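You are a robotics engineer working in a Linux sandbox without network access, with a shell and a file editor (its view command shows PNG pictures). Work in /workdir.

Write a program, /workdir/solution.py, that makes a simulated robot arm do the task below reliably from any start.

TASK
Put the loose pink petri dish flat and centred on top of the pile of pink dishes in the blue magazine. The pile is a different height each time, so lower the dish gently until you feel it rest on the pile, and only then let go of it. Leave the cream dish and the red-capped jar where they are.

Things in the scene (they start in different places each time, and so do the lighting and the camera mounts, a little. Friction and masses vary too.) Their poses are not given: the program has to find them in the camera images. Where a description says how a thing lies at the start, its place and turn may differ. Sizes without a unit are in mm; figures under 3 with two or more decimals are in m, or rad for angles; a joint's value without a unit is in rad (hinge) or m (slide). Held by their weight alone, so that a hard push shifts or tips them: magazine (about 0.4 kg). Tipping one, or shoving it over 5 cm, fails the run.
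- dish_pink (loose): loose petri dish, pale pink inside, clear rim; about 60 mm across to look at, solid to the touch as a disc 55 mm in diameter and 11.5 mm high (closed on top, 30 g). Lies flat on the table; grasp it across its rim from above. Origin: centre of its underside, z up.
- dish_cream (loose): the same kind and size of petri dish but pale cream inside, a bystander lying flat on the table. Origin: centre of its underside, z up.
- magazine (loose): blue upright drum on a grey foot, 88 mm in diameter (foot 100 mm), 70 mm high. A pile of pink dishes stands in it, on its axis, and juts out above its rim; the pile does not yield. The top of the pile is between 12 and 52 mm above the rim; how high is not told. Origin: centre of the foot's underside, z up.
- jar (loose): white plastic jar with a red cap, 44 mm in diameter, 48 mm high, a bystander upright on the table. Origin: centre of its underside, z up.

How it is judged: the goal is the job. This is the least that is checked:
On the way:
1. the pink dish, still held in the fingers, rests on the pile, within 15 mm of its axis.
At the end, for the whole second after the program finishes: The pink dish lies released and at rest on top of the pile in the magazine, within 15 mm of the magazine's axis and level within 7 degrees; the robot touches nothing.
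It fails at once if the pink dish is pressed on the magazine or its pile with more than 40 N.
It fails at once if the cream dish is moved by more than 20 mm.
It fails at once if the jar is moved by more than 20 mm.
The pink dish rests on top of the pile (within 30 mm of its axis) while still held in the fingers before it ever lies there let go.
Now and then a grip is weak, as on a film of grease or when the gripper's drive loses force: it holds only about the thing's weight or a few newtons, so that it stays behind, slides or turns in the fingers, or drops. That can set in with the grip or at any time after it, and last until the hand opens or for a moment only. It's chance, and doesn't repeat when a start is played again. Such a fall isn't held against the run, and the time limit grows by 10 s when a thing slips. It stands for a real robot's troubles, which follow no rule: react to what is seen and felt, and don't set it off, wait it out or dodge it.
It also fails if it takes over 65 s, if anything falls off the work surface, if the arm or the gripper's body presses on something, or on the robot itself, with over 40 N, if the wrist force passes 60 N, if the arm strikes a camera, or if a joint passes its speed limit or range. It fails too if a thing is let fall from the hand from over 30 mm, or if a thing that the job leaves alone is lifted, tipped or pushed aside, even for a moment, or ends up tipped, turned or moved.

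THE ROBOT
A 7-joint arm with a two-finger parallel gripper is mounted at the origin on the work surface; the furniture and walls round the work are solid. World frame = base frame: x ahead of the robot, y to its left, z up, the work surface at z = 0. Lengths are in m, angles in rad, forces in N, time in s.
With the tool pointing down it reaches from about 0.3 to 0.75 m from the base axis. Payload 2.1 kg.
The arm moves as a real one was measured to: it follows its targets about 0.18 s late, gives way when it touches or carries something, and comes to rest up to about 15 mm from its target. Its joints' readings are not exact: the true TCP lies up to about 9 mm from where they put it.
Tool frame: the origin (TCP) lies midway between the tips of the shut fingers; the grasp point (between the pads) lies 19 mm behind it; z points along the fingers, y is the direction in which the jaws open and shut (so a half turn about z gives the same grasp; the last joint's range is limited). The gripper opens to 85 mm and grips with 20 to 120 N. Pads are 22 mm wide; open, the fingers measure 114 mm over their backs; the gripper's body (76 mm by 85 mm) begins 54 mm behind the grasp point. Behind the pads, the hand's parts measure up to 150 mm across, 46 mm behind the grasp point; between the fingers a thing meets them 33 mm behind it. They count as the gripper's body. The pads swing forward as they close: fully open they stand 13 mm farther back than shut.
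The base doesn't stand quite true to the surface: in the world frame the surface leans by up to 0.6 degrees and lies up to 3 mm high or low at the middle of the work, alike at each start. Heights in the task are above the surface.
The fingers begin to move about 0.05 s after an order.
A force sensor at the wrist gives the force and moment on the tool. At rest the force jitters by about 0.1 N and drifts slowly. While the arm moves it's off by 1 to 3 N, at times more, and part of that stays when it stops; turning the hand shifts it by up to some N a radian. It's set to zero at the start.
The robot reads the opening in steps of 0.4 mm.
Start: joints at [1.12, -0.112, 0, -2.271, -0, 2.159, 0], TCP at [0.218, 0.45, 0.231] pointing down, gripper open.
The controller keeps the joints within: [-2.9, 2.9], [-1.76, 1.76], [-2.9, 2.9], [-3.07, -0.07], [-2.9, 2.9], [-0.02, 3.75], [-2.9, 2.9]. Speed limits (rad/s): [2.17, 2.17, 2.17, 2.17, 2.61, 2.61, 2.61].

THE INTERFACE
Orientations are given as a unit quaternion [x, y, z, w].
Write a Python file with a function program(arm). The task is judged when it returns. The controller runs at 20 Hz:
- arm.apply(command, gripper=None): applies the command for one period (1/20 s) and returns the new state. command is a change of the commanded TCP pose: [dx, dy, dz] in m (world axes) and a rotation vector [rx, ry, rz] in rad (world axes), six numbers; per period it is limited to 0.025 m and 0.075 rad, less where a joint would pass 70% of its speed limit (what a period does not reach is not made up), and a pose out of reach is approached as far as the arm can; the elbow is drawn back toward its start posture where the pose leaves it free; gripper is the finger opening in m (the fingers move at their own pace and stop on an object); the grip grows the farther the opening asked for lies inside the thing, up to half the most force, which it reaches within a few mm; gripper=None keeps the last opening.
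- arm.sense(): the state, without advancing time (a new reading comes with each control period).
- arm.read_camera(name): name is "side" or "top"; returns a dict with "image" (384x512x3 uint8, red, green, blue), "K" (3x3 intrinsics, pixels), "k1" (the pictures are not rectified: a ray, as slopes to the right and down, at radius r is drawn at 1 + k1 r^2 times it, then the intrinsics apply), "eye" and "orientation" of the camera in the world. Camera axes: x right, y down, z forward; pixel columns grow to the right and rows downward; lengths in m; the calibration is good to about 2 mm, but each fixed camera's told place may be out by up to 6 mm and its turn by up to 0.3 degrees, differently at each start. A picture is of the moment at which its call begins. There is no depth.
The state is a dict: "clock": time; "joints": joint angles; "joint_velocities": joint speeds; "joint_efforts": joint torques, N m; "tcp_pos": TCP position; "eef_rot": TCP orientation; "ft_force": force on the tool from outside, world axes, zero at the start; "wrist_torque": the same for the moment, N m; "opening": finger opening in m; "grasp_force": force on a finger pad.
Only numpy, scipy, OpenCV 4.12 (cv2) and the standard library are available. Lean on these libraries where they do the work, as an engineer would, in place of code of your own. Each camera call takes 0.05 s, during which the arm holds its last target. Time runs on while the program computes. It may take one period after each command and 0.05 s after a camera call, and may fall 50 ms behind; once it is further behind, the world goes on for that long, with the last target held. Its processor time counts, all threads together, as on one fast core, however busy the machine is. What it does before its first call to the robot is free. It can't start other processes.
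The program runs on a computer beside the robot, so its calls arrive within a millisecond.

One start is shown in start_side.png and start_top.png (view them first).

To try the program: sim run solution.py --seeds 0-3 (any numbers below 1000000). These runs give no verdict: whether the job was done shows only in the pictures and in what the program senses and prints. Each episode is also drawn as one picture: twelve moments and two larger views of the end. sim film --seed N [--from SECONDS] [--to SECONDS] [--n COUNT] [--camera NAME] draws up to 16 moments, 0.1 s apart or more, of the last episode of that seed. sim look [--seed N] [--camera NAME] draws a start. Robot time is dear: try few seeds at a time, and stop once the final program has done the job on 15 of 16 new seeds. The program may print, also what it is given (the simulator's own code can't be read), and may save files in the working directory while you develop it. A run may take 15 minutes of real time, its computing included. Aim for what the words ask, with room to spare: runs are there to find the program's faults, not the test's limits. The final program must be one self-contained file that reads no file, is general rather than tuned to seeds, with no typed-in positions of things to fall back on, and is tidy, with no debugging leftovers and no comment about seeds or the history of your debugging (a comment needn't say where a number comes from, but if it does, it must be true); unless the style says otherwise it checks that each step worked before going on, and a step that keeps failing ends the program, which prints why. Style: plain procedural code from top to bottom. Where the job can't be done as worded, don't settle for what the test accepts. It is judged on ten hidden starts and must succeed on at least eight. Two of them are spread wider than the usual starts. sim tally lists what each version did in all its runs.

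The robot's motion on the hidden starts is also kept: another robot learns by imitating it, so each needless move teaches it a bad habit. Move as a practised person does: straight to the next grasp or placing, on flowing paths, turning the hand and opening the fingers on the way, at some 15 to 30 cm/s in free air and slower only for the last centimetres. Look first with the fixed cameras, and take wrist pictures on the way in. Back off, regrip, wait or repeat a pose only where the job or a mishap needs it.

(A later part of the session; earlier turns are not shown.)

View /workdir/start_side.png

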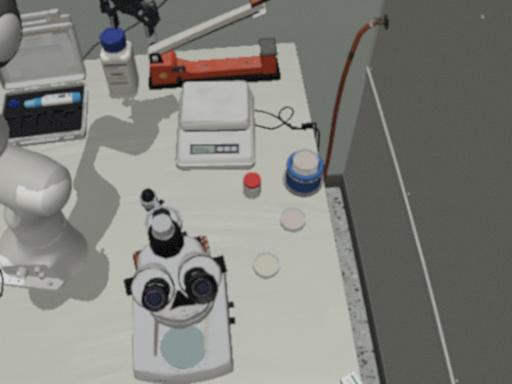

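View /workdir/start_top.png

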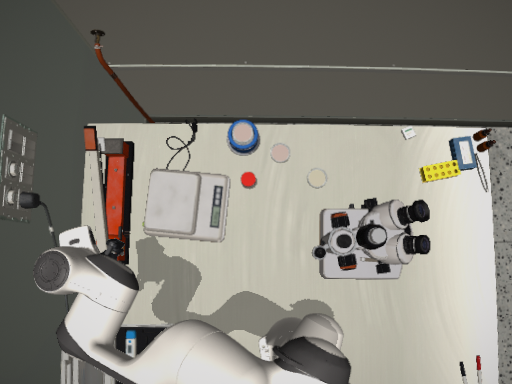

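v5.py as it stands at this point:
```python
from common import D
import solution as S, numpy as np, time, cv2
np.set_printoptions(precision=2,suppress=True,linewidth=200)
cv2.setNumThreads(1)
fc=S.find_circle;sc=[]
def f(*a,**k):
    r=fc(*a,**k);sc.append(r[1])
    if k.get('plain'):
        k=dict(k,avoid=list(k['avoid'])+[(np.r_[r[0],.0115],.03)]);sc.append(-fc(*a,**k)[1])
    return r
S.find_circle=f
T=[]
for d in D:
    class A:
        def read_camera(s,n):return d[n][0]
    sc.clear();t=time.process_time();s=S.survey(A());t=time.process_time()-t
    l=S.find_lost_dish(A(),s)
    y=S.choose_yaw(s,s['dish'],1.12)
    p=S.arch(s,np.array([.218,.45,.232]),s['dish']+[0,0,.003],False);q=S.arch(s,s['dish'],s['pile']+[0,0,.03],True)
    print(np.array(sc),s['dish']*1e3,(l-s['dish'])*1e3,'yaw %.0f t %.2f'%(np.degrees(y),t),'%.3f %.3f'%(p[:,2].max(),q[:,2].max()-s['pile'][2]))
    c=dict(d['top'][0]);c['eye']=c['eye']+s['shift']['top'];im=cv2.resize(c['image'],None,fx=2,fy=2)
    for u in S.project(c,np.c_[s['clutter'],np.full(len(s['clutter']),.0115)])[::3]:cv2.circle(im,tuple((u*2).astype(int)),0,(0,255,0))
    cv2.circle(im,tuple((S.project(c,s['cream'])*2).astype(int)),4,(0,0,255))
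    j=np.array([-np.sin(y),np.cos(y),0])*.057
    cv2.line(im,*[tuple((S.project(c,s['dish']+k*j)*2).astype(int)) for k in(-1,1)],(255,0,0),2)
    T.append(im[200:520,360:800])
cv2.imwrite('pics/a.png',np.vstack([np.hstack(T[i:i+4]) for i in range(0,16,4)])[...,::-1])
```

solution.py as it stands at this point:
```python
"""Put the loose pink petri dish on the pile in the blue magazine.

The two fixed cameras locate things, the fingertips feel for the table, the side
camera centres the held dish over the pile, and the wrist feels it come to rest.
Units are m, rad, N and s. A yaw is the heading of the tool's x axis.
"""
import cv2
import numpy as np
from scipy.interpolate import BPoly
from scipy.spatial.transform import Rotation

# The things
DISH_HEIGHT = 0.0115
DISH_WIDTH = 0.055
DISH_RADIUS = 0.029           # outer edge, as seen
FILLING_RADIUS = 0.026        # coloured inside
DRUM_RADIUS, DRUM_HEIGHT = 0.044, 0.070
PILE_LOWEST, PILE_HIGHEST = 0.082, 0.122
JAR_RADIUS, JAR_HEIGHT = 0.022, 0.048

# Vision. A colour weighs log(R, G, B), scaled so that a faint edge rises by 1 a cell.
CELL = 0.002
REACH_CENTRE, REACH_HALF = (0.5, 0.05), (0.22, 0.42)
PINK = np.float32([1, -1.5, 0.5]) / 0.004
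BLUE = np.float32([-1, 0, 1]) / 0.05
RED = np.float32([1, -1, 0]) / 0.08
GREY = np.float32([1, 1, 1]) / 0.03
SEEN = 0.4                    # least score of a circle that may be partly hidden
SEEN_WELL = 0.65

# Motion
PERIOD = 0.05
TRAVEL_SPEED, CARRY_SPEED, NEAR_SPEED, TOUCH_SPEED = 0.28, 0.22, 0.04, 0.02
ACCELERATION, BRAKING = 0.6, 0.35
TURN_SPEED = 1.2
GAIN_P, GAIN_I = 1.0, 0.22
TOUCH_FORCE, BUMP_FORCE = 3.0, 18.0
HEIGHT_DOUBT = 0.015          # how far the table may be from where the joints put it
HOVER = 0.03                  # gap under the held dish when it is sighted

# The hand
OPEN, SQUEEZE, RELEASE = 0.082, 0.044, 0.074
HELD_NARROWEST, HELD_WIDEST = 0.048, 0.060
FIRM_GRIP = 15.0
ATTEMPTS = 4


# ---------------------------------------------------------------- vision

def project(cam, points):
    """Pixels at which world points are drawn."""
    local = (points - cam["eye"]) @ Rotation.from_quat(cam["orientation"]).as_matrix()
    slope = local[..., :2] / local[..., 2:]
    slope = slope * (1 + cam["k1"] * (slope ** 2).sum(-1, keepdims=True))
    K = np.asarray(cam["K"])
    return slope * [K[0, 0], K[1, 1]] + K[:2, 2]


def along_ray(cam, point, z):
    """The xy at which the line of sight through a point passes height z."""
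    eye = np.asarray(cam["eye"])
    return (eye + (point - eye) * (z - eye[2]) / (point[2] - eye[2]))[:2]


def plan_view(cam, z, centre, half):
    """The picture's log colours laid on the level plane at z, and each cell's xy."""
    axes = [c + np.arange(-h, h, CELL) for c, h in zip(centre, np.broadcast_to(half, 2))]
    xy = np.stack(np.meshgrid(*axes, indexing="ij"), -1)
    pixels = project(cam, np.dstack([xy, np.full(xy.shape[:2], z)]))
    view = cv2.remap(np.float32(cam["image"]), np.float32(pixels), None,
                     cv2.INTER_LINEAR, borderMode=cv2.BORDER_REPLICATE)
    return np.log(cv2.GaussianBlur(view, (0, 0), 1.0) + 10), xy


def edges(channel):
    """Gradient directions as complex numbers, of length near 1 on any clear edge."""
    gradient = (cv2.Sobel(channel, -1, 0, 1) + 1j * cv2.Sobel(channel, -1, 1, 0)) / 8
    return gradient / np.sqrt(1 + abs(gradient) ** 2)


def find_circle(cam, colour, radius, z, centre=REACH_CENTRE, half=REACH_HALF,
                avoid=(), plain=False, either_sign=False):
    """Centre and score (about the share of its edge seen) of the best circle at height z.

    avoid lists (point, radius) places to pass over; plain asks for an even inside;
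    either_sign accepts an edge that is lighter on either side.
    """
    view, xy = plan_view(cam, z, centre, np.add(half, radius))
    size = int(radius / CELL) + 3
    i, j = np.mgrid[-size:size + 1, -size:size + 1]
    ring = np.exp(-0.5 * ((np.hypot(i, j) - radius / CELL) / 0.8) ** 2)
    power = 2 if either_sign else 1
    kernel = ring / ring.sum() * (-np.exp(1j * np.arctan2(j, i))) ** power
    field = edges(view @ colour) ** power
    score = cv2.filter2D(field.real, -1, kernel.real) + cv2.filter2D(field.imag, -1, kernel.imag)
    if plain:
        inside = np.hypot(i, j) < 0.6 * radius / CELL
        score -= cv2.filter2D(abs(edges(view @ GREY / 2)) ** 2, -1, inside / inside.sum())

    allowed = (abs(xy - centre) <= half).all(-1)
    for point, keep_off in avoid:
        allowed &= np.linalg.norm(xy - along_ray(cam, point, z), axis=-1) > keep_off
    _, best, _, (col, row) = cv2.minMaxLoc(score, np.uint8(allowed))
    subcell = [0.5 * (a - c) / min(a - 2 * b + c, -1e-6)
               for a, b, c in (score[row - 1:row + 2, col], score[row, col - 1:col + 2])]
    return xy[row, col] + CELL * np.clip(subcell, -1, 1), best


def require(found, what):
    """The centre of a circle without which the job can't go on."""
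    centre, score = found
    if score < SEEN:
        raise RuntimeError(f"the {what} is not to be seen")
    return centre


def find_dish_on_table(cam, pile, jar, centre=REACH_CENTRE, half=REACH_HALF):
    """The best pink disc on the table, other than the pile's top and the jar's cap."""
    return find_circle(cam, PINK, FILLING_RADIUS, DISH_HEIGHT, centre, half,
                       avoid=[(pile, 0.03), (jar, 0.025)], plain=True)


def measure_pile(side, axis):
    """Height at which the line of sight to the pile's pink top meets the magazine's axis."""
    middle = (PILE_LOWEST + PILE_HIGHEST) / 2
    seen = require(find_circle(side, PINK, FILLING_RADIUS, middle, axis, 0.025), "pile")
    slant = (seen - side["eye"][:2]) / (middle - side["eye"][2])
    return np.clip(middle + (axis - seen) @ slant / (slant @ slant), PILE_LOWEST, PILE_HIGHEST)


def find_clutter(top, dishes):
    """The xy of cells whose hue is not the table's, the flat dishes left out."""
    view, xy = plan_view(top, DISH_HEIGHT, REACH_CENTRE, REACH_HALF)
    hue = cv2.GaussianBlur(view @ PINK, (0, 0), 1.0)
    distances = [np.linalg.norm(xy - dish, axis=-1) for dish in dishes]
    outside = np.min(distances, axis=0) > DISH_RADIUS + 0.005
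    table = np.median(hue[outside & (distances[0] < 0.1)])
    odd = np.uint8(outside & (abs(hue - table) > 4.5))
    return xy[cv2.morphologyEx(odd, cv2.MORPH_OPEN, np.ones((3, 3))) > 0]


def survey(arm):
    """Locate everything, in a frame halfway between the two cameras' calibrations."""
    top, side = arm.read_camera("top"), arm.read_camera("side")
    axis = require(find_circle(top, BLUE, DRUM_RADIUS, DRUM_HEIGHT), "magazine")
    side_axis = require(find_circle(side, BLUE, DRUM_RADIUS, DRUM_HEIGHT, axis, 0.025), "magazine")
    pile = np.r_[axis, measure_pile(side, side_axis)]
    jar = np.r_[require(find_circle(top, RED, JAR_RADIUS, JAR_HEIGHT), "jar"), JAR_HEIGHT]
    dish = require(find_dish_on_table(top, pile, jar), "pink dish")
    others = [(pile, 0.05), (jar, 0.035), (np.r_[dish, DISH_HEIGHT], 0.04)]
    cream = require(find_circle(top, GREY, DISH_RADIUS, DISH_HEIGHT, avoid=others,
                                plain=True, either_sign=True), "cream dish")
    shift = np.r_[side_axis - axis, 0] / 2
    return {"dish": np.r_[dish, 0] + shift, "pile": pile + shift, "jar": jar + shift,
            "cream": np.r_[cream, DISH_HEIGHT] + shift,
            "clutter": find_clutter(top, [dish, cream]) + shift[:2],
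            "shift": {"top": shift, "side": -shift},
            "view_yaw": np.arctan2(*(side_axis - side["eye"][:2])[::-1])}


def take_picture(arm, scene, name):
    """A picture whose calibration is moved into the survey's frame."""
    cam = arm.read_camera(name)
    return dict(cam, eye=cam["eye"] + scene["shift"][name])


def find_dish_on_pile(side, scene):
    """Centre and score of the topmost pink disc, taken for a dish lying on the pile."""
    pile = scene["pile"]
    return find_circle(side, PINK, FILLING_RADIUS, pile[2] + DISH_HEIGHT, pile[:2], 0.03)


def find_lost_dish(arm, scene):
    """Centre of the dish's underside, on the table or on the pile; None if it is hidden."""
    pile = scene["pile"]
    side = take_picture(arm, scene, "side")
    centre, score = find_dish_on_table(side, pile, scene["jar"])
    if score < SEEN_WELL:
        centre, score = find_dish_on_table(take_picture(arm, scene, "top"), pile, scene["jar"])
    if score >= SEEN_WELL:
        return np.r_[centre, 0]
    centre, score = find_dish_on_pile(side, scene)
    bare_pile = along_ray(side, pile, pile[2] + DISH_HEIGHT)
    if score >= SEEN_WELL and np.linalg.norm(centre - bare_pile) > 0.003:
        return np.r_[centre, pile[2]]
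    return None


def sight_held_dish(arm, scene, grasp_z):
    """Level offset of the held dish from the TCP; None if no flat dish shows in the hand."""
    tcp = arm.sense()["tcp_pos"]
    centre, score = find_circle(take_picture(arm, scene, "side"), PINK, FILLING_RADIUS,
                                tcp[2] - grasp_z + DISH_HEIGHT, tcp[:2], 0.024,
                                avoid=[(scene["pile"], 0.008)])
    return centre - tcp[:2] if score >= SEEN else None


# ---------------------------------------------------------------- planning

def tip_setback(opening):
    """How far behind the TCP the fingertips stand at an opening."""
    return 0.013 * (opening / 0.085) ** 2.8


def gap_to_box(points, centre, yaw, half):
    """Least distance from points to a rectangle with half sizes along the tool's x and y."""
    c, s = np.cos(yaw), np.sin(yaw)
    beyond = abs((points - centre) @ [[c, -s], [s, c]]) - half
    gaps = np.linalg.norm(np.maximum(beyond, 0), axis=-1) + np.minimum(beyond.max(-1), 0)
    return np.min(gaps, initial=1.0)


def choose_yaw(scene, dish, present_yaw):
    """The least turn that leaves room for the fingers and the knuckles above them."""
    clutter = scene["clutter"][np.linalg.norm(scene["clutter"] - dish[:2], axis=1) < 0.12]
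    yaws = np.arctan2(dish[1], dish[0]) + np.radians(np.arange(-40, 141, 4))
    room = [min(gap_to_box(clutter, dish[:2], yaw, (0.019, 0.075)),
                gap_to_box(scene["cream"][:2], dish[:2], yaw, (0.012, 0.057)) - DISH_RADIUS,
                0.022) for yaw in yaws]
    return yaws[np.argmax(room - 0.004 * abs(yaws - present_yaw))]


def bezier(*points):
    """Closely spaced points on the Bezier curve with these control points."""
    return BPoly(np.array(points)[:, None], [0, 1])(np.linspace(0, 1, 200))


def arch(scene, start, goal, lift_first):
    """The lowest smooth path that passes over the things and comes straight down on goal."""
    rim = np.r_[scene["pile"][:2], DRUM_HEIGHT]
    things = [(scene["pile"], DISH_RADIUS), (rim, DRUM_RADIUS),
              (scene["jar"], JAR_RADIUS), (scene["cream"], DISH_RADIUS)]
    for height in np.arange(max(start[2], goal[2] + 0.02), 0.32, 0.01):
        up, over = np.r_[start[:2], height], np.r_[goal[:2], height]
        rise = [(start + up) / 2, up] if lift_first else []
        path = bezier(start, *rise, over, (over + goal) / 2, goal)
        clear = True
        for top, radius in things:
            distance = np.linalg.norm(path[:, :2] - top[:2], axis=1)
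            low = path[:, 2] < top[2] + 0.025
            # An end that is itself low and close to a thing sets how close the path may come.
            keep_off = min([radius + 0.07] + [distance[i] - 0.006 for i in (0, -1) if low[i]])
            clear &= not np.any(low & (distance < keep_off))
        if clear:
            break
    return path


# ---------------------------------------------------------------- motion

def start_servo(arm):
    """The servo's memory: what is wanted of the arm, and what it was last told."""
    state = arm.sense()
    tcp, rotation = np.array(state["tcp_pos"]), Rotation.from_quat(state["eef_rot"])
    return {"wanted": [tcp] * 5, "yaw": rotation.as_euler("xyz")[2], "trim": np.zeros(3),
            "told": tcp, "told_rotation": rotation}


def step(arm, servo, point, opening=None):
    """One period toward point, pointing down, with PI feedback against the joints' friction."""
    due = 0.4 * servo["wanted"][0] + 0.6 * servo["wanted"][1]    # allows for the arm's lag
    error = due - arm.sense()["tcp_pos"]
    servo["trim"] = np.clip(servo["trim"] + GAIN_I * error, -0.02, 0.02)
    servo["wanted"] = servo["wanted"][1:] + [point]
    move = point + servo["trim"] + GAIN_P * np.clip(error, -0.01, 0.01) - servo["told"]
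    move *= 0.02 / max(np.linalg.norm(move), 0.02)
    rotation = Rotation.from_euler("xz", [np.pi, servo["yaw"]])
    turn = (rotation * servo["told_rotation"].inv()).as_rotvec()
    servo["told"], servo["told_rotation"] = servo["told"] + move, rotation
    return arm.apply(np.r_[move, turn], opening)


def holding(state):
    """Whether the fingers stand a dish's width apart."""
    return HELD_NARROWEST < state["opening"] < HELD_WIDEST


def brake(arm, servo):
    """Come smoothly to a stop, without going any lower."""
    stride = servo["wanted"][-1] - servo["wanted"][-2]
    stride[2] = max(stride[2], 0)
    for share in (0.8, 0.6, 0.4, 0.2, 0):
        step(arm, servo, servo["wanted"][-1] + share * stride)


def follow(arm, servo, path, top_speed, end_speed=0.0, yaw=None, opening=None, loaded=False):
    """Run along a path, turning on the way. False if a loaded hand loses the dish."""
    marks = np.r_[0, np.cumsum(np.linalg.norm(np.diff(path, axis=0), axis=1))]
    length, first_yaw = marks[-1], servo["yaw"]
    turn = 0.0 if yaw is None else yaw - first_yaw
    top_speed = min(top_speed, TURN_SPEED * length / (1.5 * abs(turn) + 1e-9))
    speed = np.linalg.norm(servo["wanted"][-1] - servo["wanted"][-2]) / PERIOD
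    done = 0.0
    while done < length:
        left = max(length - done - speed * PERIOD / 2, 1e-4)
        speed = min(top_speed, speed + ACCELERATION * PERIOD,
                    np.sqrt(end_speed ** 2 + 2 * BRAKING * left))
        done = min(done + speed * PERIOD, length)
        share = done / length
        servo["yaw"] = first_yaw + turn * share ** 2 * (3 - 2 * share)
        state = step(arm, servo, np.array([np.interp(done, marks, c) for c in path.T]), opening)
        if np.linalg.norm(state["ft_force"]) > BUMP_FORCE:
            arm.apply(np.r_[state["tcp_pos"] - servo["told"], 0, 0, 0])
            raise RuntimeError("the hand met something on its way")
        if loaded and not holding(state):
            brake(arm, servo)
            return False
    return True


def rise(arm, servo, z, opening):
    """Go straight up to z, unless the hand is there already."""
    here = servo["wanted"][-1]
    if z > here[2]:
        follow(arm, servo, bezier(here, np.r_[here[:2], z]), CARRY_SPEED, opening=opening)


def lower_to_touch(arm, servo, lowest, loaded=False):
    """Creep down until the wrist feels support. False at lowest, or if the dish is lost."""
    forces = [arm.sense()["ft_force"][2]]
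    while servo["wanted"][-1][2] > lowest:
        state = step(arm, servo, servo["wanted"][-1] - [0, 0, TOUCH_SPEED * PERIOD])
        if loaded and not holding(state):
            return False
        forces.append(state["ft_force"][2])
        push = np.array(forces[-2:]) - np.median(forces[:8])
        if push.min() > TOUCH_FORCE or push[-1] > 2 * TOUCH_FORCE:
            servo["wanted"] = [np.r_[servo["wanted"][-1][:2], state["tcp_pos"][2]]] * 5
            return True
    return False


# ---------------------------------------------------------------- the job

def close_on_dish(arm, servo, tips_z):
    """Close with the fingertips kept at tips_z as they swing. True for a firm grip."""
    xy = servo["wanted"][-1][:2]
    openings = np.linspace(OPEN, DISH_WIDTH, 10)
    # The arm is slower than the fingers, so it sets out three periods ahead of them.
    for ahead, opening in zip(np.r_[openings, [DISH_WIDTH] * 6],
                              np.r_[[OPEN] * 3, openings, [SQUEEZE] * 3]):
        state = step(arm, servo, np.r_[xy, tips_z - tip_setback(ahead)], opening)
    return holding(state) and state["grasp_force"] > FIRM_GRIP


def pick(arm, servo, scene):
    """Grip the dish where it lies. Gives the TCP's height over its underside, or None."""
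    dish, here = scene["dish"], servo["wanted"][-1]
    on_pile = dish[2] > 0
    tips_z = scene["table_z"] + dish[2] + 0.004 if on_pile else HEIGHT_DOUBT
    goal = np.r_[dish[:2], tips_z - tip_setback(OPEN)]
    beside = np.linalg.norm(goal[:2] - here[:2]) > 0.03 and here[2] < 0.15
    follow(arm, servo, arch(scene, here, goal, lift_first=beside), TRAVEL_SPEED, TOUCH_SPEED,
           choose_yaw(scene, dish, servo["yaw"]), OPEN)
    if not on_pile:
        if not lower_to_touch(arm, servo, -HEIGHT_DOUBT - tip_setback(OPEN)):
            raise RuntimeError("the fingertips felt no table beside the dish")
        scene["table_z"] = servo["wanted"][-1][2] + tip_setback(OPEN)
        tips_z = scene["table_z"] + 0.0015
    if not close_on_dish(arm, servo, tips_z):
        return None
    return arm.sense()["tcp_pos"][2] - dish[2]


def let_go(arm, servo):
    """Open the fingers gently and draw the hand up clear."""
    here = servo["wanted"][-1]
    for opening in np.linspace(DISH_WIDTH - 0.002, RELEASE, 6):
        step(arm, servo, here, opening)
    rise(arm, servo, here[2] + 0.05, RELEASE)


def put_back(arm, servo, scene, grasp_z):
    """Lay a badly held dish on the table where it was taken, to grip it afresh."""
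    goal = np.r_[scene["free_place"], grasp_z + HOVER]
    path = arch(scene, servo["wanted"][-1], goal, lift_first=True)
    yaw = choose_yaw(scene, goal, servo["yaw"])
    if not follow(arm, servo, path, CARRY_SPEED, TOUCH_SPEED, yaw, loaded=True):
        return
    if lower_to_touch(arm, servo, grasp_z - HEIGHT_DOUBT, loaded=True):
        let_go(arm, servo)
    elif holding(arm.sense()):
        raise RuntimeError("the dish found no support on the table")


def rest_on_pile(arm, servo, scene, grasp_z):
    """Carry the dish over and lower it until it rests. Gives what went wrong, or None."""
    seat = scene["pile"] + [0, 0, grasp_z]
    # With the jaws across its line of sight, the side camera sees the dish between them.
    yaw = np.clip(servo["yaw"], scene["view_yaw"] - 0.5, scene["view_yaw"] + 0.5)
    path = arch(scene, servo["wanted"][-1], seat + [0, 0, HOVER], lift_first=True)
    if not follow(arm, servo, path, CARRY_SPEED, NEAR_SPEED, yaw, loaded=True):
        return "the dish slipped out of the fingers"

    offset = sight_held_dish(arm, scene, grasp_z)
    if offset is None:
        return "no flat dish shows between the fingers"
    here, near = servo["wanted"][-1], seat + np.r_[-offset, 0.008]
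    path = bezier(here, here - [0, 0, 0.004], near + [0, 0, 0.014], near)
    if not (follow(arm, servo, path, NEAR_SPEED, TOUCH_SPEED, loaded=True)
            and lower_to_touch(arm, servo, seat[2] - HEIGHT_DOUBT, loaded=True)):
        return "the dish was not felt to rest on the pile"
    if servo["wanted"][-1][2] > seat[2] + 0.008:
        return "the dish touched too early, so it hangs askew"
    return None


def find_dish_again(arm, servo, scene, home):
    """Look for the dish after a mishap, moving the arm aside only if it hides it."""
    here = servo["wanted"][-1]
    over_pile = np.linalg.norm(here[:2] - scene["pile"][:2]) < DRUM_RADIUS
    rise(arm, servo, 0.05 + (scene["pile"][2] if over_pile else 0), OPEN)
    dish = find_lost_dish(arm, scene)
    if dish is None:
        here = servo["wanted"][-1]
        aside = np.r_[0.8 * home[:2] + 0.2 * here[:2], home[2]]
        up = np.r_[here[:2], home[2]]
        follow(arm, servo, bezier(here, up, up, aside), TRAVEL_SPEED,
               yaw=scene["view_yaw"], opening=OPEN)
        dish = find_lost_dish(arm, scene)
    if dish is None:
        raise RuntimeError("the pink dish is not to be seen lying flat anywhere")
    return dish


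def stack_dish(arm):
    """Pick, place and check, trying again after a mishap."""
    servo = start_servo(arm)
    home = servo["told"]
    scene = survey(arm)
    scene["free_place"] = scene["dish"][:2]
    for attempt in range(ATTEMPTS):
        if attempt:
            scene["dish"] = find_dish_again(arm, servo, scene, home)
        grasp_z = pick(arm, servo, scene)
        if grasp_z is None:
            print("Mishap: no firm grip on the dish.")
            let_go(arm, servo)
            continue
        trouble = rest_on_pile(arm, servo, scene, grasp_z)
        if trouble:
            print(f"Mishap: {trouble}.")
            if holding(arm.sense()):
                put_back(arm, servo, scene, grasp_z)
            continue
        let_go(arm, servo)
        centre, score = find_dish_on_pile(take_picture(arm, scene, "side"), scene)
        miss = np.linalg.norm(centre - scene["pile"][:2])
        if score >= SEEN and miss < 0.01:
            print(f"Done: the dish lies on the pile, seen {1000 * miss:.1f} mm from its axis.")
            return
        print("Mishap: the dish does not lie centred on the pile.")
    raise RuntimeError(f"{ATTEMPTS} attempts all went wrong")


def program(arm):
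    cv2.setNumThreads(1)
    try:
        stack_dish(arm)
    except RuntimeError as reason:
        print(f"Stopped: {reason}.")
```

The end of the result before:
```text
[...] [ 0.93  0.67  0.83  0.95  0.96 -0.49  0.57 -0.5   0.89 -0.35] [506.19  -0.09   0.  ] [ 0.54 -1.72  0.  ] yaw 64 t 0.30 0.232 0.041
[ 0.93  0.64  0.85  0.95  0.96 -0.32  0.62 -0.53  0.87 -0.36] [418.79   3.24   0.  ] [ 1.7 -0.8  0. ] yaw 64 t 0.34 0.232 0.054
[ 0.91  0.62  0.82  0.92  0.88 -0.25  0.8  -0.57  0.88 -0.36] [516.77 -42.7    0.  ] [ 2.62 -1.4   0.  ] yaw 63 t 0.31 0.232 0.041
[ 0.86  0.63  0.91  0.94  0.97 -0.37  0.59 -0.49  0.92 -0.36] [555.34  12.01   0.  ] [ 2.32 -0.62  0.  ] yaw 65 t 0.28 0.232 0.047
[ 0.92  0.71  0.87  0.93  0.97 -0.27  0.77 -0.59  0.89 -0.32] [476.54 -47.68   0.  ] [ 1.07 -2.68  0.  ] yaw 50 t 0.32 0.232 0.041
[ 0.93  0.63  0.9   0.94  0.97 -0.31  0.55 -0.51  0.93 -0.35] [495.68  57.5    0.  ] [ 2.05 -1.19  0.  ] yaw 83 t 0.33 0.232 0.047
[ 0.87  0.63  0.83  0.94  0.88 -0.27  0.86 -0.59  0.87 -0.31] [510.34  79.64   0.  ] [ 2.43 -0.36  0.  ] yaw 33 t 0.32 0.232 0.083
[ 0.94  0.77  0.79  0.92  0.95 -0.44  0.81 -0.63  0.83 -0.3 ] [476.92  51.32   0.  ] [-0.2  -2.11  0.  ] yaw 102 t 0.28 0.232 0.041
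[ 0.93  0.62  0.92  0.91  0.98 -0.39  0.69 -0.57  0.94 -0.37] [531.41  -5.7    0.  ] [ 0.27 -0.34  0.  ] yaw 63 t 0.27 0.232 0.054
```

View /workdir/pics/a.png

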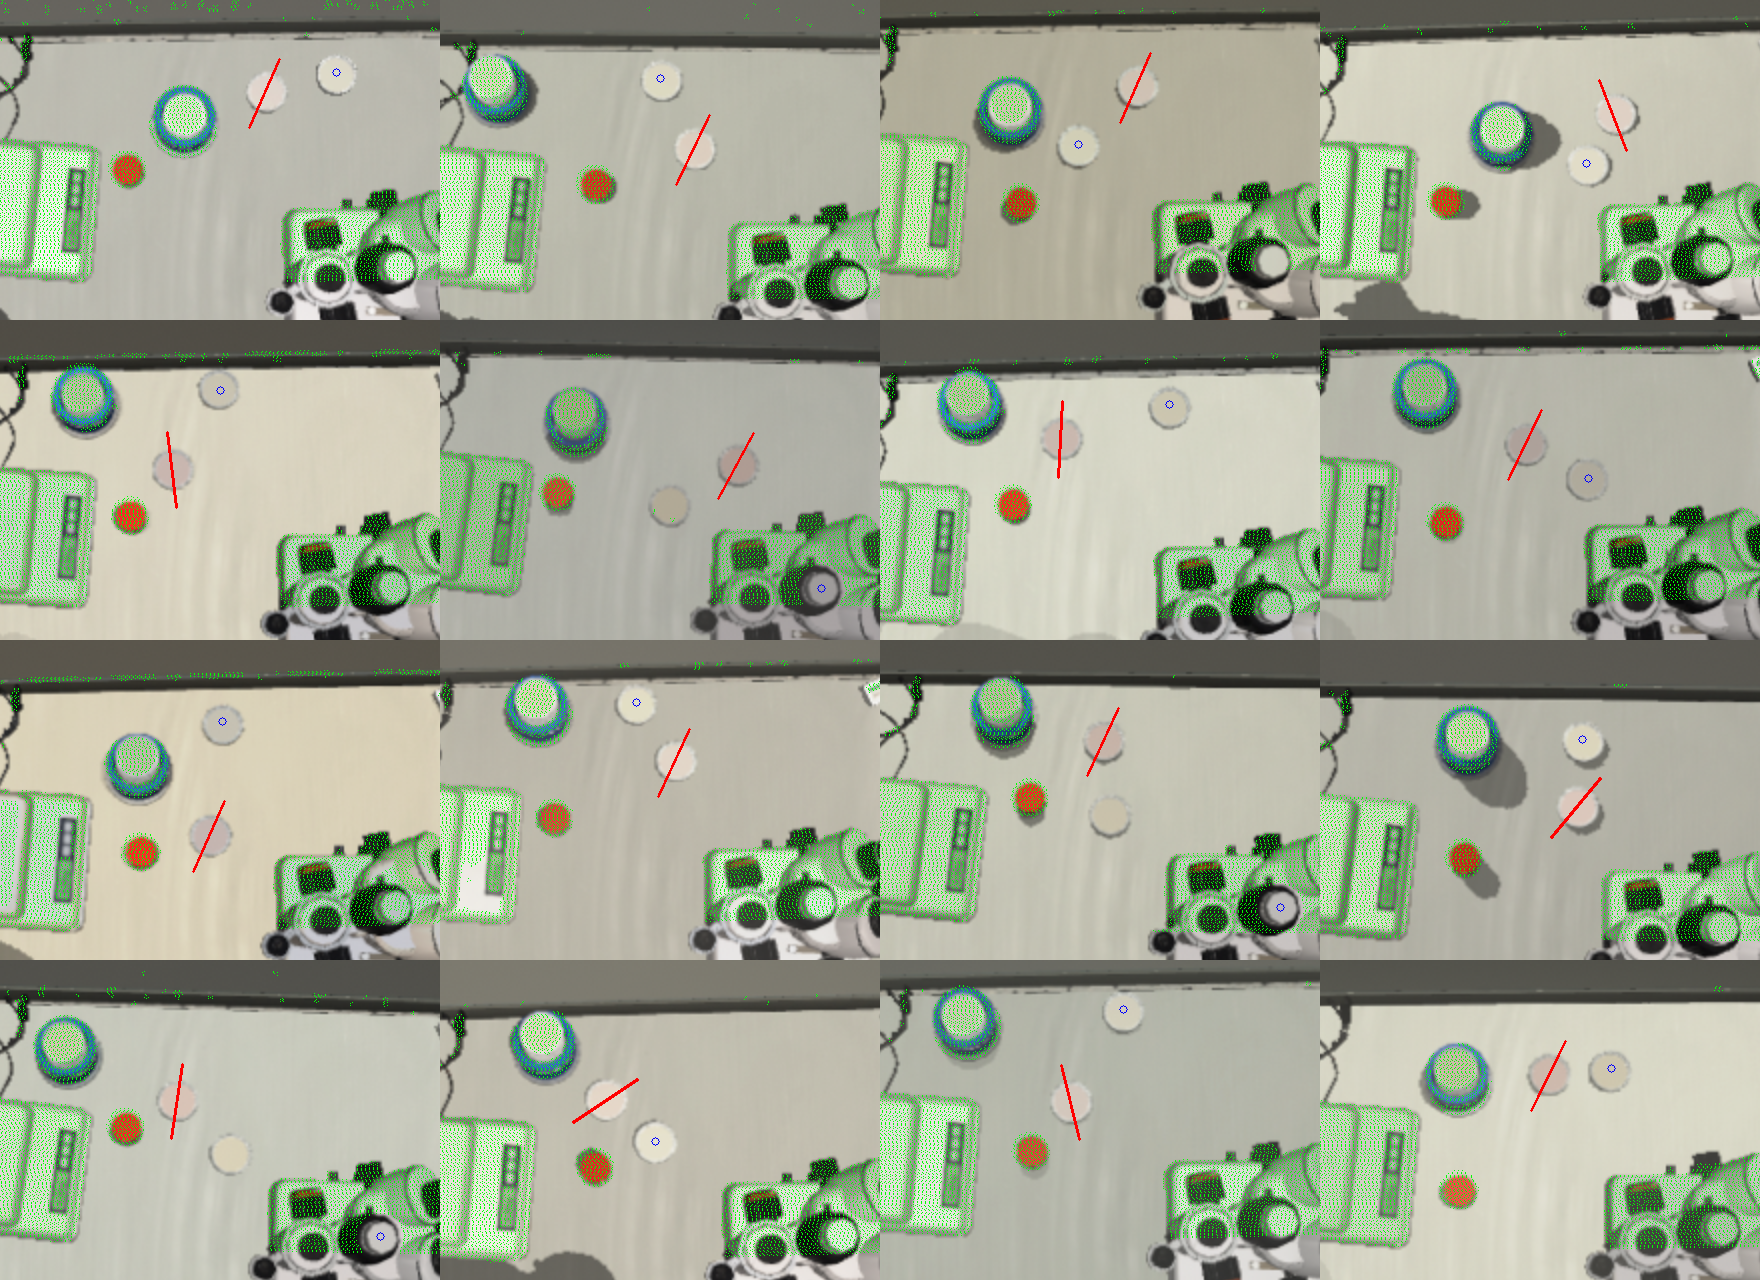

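```bash
cd /workdir; python3 - <<'E'
s=open('solution.py').read()
s=s.replace("""        inside = np.hypot(i, j) < 0.6 * radius / CELL
        score -= cv2.filter2D(abs(edges(view @ GREY / 2)) ** 2, -1, inside / inside.sum())
""","""        off_edge = (spoke < 0.6 * radius) | (abs(spoke - 1.45 * radius) < 0.15 * radius)
        score -= cv2.filter2D(abs(edges(view @ GREY / 3)) ** 2, -1, off_edge / off_edge.sum())
""").replace("""    size = int(radius / CELL) + 3
    i, j = np.mgrid[-size:size + 1, -size:size + 1]
    ring = np.exp(-0.5 * ((np.hypot(i, j) - radius / CELL) / 0.8) ** 2)
""","""    size = int(1.6 * radius / CELL)
    i, j = np.mgrid[-size:size + 1, -size:size + 1]
    spoke = CELL * np.hypot(i, j)
    ring = np.exp(-0.5 * ((spoke - radius) / (0.8 * CELL)) ** 2)
""").replace("plain asks for an even inside;\n    either_sign","plain asks for no other edges in\n    or just around it; either_sign").replace("top[2] + 0.025","top[2] + 0.02").replace("radius + 0.07]","radius + 0.06]")
open('solution.py','w').write(s)
E
for r in 0.029 0.030 0.031; do sed -i "s/^DISH_RADIUS = 0.0../DISH_RADIUS = $r/" solution.py; python3 v5.py | cut -c25-; echo; done
```

```text
  0.84 -0.2   0.68 -0.35  0.78 -0.23] [561.27 -68.3    0.  ] [-0.18 -3.21  0.  ] yaw 65 t 0.32 0.232 0.041
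  0.88 -0.24  0.73 -0.4   0.76 -0.19] [491.68 -35.67   0.  ] [ 2.66 -1.49  0.  ] yaw 64 t 0.31 0.232 0.040
  0.82 -0.24  0.73 -0.29  0.79 -0.2 ] [553.65 -63.87   0.  ] [ 0.4  -3.62  0.  ] yaw 65 t 0.29 0.232 0.041
  0.76 -0.23  0.65 -0.37  0.72 -0.19] [ 526.25 -112.6     0.  ] [ 1.87 -2.52  0.  ] yaw 104 t 0.30 0.232 0.040
  0.87 -0.22  0.48 -0.31  0.76 -0.18] [485.24  69.21   0.  ] [ 1.52 -3.68  0.  ] yaw 96 t 0.31 0.232 0.041
  0.87 -0.33  0.53 -0.51  0.82 -0.21] [ 485.53 -120.53    0.  ] [ 0.8 -0.6  0. ] yaw 58 t 0.30 0.232 0.040
  0.87 -0.29  0.61 -0.32  0.77 -0.19] [544.13  44.36   0.  ] [ 2.37 -1.79  0.  ] yaw 85 t 0.31 0.232 0.040
  0.88 -0.43  0.55 -0.31  0.75 -0.2 ] [504.82   0.2    0.  ] [ 1.68 -2.93  0.  ] yaw 64 t 0.31 0.232 0.041
  0.85 -0.23  0.56 -0.34  0.74 -0.15] [418.61   3.41   0.  ] [ 1.97 -1.79  0.  ] yaw 64 t 0.31 0.232 0.040
  0.79 -0.24  0.63 -0.4   0.85 -0.21] [516.74 -42.26   0.  ] [ 2.73 -2.26  0.  ] yaw 63 t 0.31 0.232 0.041
  0.83 -0.31  0.46 -0.35  0.76 -0.21] [552.92  12.38   0.  ] [ 3.68 -1.78  0.  ] yaw 65 t 0.30 0.232 0.040
  0.77 -0.23  0.61 -0.39  0.72 -0.21] [477.45 -46.79   0.  ] [ 1.11 -2.46  0.  ] yaw 46 t 0.31 0.232 0.041
  0.91 -0.26  0.51 -0.31  0.83 -0.26] [494.2   58.53   0.  ] [ 3.29 -3.26  0.  ] yaw 83 t 0.28 0.232 0.041
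  0.8  -0.22  0.83 -0.32  0.79 -0.25] [510.65  79.92   0.  ] [ 2.52 -1.33  0.  ] yaw 33 t 0.27 0.232 0.054
  0.88 -0.3   0.62 -0.46  0.75 -0.22] [476.03  51.15   0.  ] [ 0.42 -3.22  0.  ] yaw 102 t 0.30 0.232 0.041
  0.84 -0.33  0.64 -0.47  0.82 -0.19] [530.73  -4.64   0.  ] [ 0.82 -1.91  0.  ] yaw 63 t 0.29 0.232 0.047

  0.84 -0.2   0.66 -0.37  0.78 -0.23] [561.27 -68.3    0.  ] [-0.18 -3.21  0.  ] yaw 65 t 0.31 0.232 0.041
  0.88 -0.24  0.63 -0.43  0.76 -0.19] [491.68 -35.67   0.  ] [ 2.66 -1.49  0.  ] yaw 64 t 0.31 0.232 0.040
  0.82 -0.24  0.67 -0.34  0.79 -0.2 ] [553.65 -63.87   0.  ] [ 0.4  -3.62  0.  ] yaw 65 t 0.30 0.232 0.041
  0.76 -0.23  0.58 -0.41  0.72 -0.19] [ 526.25 -112.6     0.  ] [ 1.87 -2.52  0.  ] yaw 108 t 0.31 0.232 0.040
  0.87 -0.22  0.51 -0.35  0.76 -0.18] [485.24  69.21   0.  ] [ 1.52 -3.68  0.  ] yaw 96 t 0.31 0.232 0.041
  0.87 -0.33  0.55 -0.51  0.82 -0.21] [ 485.53 -120.53    0.  ] [ 0.8 -0.6  0. ] yaw 58 t 0.29 0.232 0.040
  0.87 -0.29  0.6  -0.37  0.77 -0.19] [544.13  44.36   0.  ] [ 2.37 -1.79  0.  ] yaw 85 t 0.31 0.232 0.040
  0.88 -0.43  0.56 -0.33  0.75 -0.2 ] [504.82   0.2    0.  ] [ 1.68 -2.93  0.  ] yaw 64 t 0.31 0.232 0.041
  0.85 -0.23  0.57 -0.37  0.74 -0.15] [418.61   3.41   0.  ] [ 1.97 -1.79  0.  ] yaw 64 t 0.34 0.232 0.040
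  0.79 -0.24  0.6  -0.44  0.85 -0.21] [516.74 -42.26   0.  ] [ 2.73 -2.26  0.  ] yaw 63 t 0.33 0.232 0.041
  0.83 -0.31  0.45 -0.39  0.76 -0.21] [552.92  12.38   0.  ] [ 3.68 -1.78  0.  ] yaw 65 t 0.32 0.232 0.040
  0.77 -0.23  0.57 -0.4   0.72 -0.21] [477.45 -46.79   0.  ] [ 1.11 -2.46  0.  ] yaw 46 t 0.31 0.232 0.041
  0.91 -0.26  0.48 -0.34  0.83 -0.26] [494.2   58.53   0.  ] [ 3.29 -3.26  0.  ] yaw 83 t 0.31 0.232 0.041
  0.8  -0.22  0.79 -0.36  0.79 -0.25] [510.65  79.92   0.  ] [ 2.52 -1.33  0.  ] yaw 33 t 0.32 0.232 0.054
  0.88 -0.3   0.55 -0.48  0.75 -0.22] [476.03  51.15   0.  ] [ 0.42 -3.22  0.  ] yaw 102 t 0.33 0.232 0.041
  0.84 -0.33  0.65 -0.51  0.82 -0.19] [530.73  -4.64   0.  ] [ 0.82 -1.91  0.  ] yaw 63 t 0.34 0.232 0.047

  0.84 -0.2   0.66 -0.38  0.78 -0.23] [561.27 -68.3    0.  ] [-0.18 -3.21  0.  ] yaw 65 t 0.31 0.232 0.048
  0.88 -0.24  0.6  -0.44  0.76 -0.19] [491.68 -35.67   0.  ] [ 2.66 -1.49  0.  ] yaw 64 t 0.34 0.232 0.040
  0.82 -0.24  0.63 -0.34  0.79 -0.2 ] [553.65 -63.87   0.  ] [ 0.4  -3.62  0.  ] yaw 65 t 0.32 0.232 0.041
  0.76 -0.23  0.57 -0.42  0.72 -0.19] [ 526.25 -112.6     0.  ] [ 1.87 -2.52  0.  ] yaw 108 t 0.32 0.232 0.040
  0.87 -0.22  0.52 -0.38  0.76 -0.18] [485.24  69.21   0.  ] [ 1.52 -3.68  0.  ] yaw 96 t 0.31 0.232 0.041
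  0.87 -0.33  0.58 -0.54  0.82 -0.21] [ 485.53 -120.53    0.  ] [ 0.8 -0.6  0. ] yaw 58 t 0.31 0.232 0.040
  0.87 -0.29  0.69 -0.39  0.77 -0.19] [544.13  44.36   0.  ] [ 2.37 -1.79  0.  ] yaw 85 t 0.32 0.232 0.047
  0.88 -0.43  0.61 -0.32  0.75 -0.2 ] [504.82   0.2    0.  ] [ 1.68 -2.93  0.  ] yaw 64 t 0.30 0.232 0.041
  0.85 -0.23  0.62 -0.39  0.74 -0.15] [418.61   3.41   0.  ] [ 1.97 -1.79  0.  ] yaw 64 t 0.32 0.232 0.040
  0.79 -0.24  0.57 -0.42  0.85 -0.21] [516.74 -42.26   0.  ] [ 2.73 -2.26  0.  ] yaw 63 t 0.30 0.232 0.041
  0.83 -0.31  0.47 -0.38  0.76 -0.21] [552.92  12.38   0.  ] [ 3.68 -1.78  0.  ] yaw 65 t 0.30 0.232 0.040
  0.77 -0.23  0.59 -0.39  0.72 -0.21] [477.45 -46.79   0.  ] [ 1.11 -2.46  0.  ] yaw 38 t 0.33 0.232 0.041
  0.91 -0.26  0.43 -0.35  0.83 -0.26] [494.2   58.53   0.  ] [ 3.29 -3.26  0.  ] yaw 83 t 0.34 0.232 0.041
  0.8  -0.22  0.7  -0.37  0.79 -0.25] [510.65  79.92   0.  ] [ 2.52 -1.33  0.  ] yaw 33 t 0.34 0.232 0.061
  0.88 -0.3   0.56 -0.46  0.75 -0.22] [476.03  51.15   0.  ] [ 0.42 -3.22  0.  ] yaw 102 t 0.33 0.232 0.041
  0.84 -0.33  0.74 -0.51  0.82 -0.19] [530.73  -4.64   0.  ] [ 0.82 -1.91  0.  ] yaw 63 t 0.33 0.232 0.047
```

```bash
cd /workdir; sed -i "s/^DISH_RADIUS = 0.0../DISH_RADIUS = 0.030/" solution.py; python3 - <<'E'
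s=open('solution.py').read()
a=s.index("    if plain:");b=s.index("\n    allowed = ")
s=s[:a]+"""    if on_table:
        around = abs(spoke - 1.45 * radius) < 0.15 * radius
        covered = cv2.filter2D(np.float32(not_table(view)), -1, around / around.sum())
        score -= np.maximum(covered - 0.3, 0)
"""+s[b:]
s=s.replace("plain asks for no other edges in\n    or just around it;","on_table asks for mostly bare\n    table around it;").replace("plain=","on_table=")
s=s.replace("def find_circle(",'''def not_table(view):
    """Cells whose hue differs from the prevailing one, the table's. Shadows don't count."""
    hue = cv2.GaussianBlur(view @ PINK, (0, 0), 1.0)
    counts, bounds = np.histogram(hue, np.arange(-40.0, 40.0))
    return abs(hue - bounds[counts.argmax()] - 0.5) > 4.5


def find_circle(''',1)
a=s.index("    hue = cv2.GaussianBlur(view @ PINK, (0, 0), 1.0)\n    distances");b=s.index("\n\ndef survey")
s=s[:a]+"""    clutter = not_table(view)
    for dish in dishes:
        clutter &= np.linalg.norm(xy - dish, axis=-1) > DISH_RADIUS + 0.005
    return xy[cv2.morphologyEx(np.uint8(clutter), cv2.MORPH_OPEN, np.ones((3, 3))) > 0]
"""+s[b:]
open('solution.py','w').write(s)
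E
sed -i "s/'plain'/'on_table'/" v5.py; python3 v5.py | cut -c25-; cat solution.py hook.py > dev.py; sim run dev.py --seeds 3-6
```

```text
  0.9  -0.42  0.7  -0.49  0.84 -0.43] [561.63 -68.36   0.  ] [-0.42 -2.28  0.  ] yaw 65 t 0.31 0.232 0.041
  0.93 -0.4   0.73 -0.51  0.87 -0.36] [491.7  -35.49   0.  ] [ 3.   -0.25  0.  ] yaw 64 t 0.29 0.232 0.040
  0.93 -0.45  0.71 -0.51  0.84 -0.37] [554.43 -64.65   0.  ] [ 0.39 -2.36  0.  ] yaw 65 t 0.30 0.232 0.041
  0.94 -0.39  0.65 -0.5   0.91 -0.39] [ 527.73 -110.65    0.  ] [ 0.87 -2.05  0.  ] yaw 108 t 0.30 0.232 0.040
  0.97 -0.44  0.66 -0.5   0.92 -0.4 ] [485.77  68.68   0.  ] [ 1.   -2.18  0.  ] yaw 96 t 0.31 0.232 0.041
  0.98 -0.5   0.53 -0.49  0.95 -0.36] [ 487.12 -121.03    0.  ] [-0.01  0.78  0.  ] yaw 62 t 0.30 0.232 0.040
  0.98 -0.47  0.69 -0.48  0.92 -0.36] [545.08  44.96   0.  ] [ 1.67 -1.13  0.  ] yaw 85 t 0.32 0.232 0.047
  0.96 -0.49  0.57 -0.53  0.89 -0.33] [506.18  -0.09   0.  ] [ 0.54 -1.73  0.  ] yaw 64 t 0.30 0.232 0.041
  0.96 -0.41  0.6  -0.49  0.87 -0.81] [418.78   3.23   0.  ] [ 1.7  -0.81  0.  ] yaw 64 t 0.31 0.232 0.040
  0.88 -0.49  0.76 -0.5   0.89 -0.4 ] [516.76 -42.7    0.  ] [ 2.62 -1.4   0.  ] yaw 63 t 0.29 0.232 0.041
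  0.97 -0.45  0.5  -0.48  0.92 -0.42] [555.34  12.     0.  ] [ 2.31 -0.65  0.  ] yaw 65 t 0.31 0.232 0.040
  0.97 -0.45  0.73 -0.51  0.89 -0.45] [476.53 -47.68   0.  ] [ 1.08 -2.7   0.  ] yaw 50 t 0.31 0.232 0.041
  0.97 -0.47  0.52 -0.51  0.93 -0.38] [495.68  57.5    0.  ] [ 2.04 -1.22  0.  ] yaw 83 t 0.28 0.232 0.041
  0.88 -0.44  0.8  -0.5   0.87 -0.36] [510.36  79.65   0.  ] [ 2.42 -0.39  0.  ] yaw 33 t 0.30 0.232 0.054
  0.95 -0.45  0.72 -0.5   0.83 -0.34] [476.92  51.32   0.  ] [-0.21 -2.13  0.  ] yaw 102 t 0.31 0.232 0.041
  0.98 -0.43  0.68 -0.51  0.95 -0.38] [531.41  -5.71   0.  ] [ 0.28 -0.35  0.  ] yaw 63 t 0.32 0.232 0.047
seed 3: ran (10.17 s, 0.12 s of it while the program computed)
  peaks (forces smoothed over 0.04 s; joint_speed as a share of its limit): {'wrist_N': 8.58, 'joint_speed': 0.35}
  printed:
    0.22 survey {'dish': [562.0, -68.0, 0.0], 'pile': [517.0, 54.0, 84.0], 'jar': [445.0, 137.0, 48.0], 'cream': [591.0, -177.0, 12.0]} tcp [218.  450.4 232. ] Fz 0.0 op 85.4 gf 0 sc 0.70
    0.22 choose_yaw 1.1355 tcp [218.  450.4 232. ] Fz 0.0 op 85.4 gf 0 sc 0.70
    4.22 lower_to_touch True tcp [564.2 -69.5  -6.7] Fz 6.6 op 82.0 gf 3 sc 0.70
    5.02 close_on_dish True tcp [562.3 -68.2   3.8] Fz -0.3 op 52.5 gf 63 sc 0.70
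    6.47 sight_held_dish [-0.0032 -0.0012] tcp [515.   49.1 129.3] Fz 0.2 op 52.5 gf 63 sc 0.68
    7.82 lower_to_touch True tcp [521.2  55.4  88. ] Fz 4.5 op 52.5 gf 63 sc 0.68
    Done: the dish lies on the pile, seen 2.9 mm from its axis.
    id 2873529
seed 4: ran (9.97 s, 0.12 s of it while the program computed)
  peaks (forces smoothed over 0.04 s; joint_speed as a share of its limit): {'wrist_N': 10.68, 'joint_speed': 0.34}
  printed:
    0.23 survey {'dish': [545.0, 45.0, 0.0], 'pile': [593.0, 174.0, 106.0], 'jar': [446.0, 116.0, 48.0], 'cream': [589.0, -118.0, 12.0]} tcp [218.1 450.4 232.1] Fz 0.1 op 85.4 gf 0 sc 0.69
    0.23 choose_yaw 1.4786 tcp [218.1 450.4 232.1] Fz 0.1 op 85.4 gf 0 sc 0.69
    3.92 lower_to_touch True tcp [546.8  42.3  -6.9] Fz 6.5 op 82.0 gf 3 sc 0.69
    4.72 close_on_dish True tcp [547.2  46.5   3.5] Fz 0.0 op 52.5 gf 63 sc 0.69
    6.28 sight_held_dish [-0.0092  0.0012] tcp [591.2 170.6 143.3] Fz -0.8 op 52.5 gf 63 sc 0.86
    7.62 lower_to_touch True tcp [605.2 173.5 108.4] Fz 16.5 op 52.5 gf 65 sc 0.86
    Done: the dish lies on the pile, seen 5.2 mm from its axis.
    id 2878599
seed 5: ran (9.71 s, 0.11 s of it while the program computed)
  peaks (forces smoothed over 0.04 s; joint_speed as a share of its limit): {'wrist_N': 9.26, 'joint_speed': 0.39}
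  printed:
    0.21 survey {'dish': [486.0, 69.0, 0.0], 'pile': [587.0, 197.0, 84.0], 'jar': [413.0, 132.0, 48.0], 'cream': [603.0, -4.0, 12.0]} tcp [218.  450.5 232.1] Fz 0.2 op 85.4 gf 0 sc 0.66
    0.21 choose_yaw 1.6764 tcp [218.  450.5 232.1] Fz 0.2 op 85.4 gf 0 sc 0.66
    3.66 lower_to_touch True tcp [487.   72.1  -7.2] Fz 5.7 op 82.0 gf 3 sc 0.66
    4.46 close_on_dish True tcp [487.9  68.3   3.1] Fz 0.4 op 52.5 gf 63 sc 0.66
    6.01 sight_held_dish [-0.0059  0.0041] tcp [586.7 194.2 123.9] Fz 0.0 op 52.5 gf 63 sc 0.81
    7.36 lower_to_touch True tcp [595.8 191.8  85.7] Fz 6.5 op 52.5 gf 63 sc 0.81
    Done: the dish lies on the pile, seen 4.4 mm from its axis.
    id 2624569
seed 6: ran (10.77 s, 0.12 s of it while the program computed)
  peaks (forces smoothed over 0.04 s; joint_speed as a share of its limit): {'wrist_N': 11.36, 'joint_speed': 0.42}
  printed:
    0.22 survey {'dish': [487.0, -121.0, 0.0], 'pile': [543.0, 120.0, 122.0], 'jar': [435.0, 143.0, 48.0], 'cream': [427.0, -18.0, 12.0]} tcp [218.  450.5 232.1] Fz 0.2 op 85.4 gf 0 sc 0.53
    0.22 choose_yaw 1.0829 tcp [218.  450.5 232.1] Fz 0.2 op 85.4 gf 0 sc 0.53
    4.02 lower_to_touch True tcp [ 489.7 -117.6   -6.6] Fz 8.1 op 82.0 gf 4 sc 0.53
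    4.82 close_on_dish True tcp [ 488.6 -122.5    3.1] Fz 0.4 op 52.5 gf 63 sc 0.53
    6.82 sight_held_dish [-0.0012  0.0067] tcp [547.7 113.6 161.5] Fz 1.2 op 54.1 gf 16 sc 0.84
    8.42 lower_to_touch True tcp [545.3 113.2 121.4] Fz 4.4 op 54.4 gf 16 sc 0.84
    Done: the dish lies on the pile, seen 3.6 mm from its axis.
    id 2702422
seed 3 drawn, picture: /workdir/pics/film_23_3.png
seed 4 drawn, picture: /workdir/pics/film_23_4.png
seed 5 drawn, picture: /workdir/pics/film_23_5.png
seed 6 drawn, picture: /workdir/pics/film_23_6.png
4 run
```

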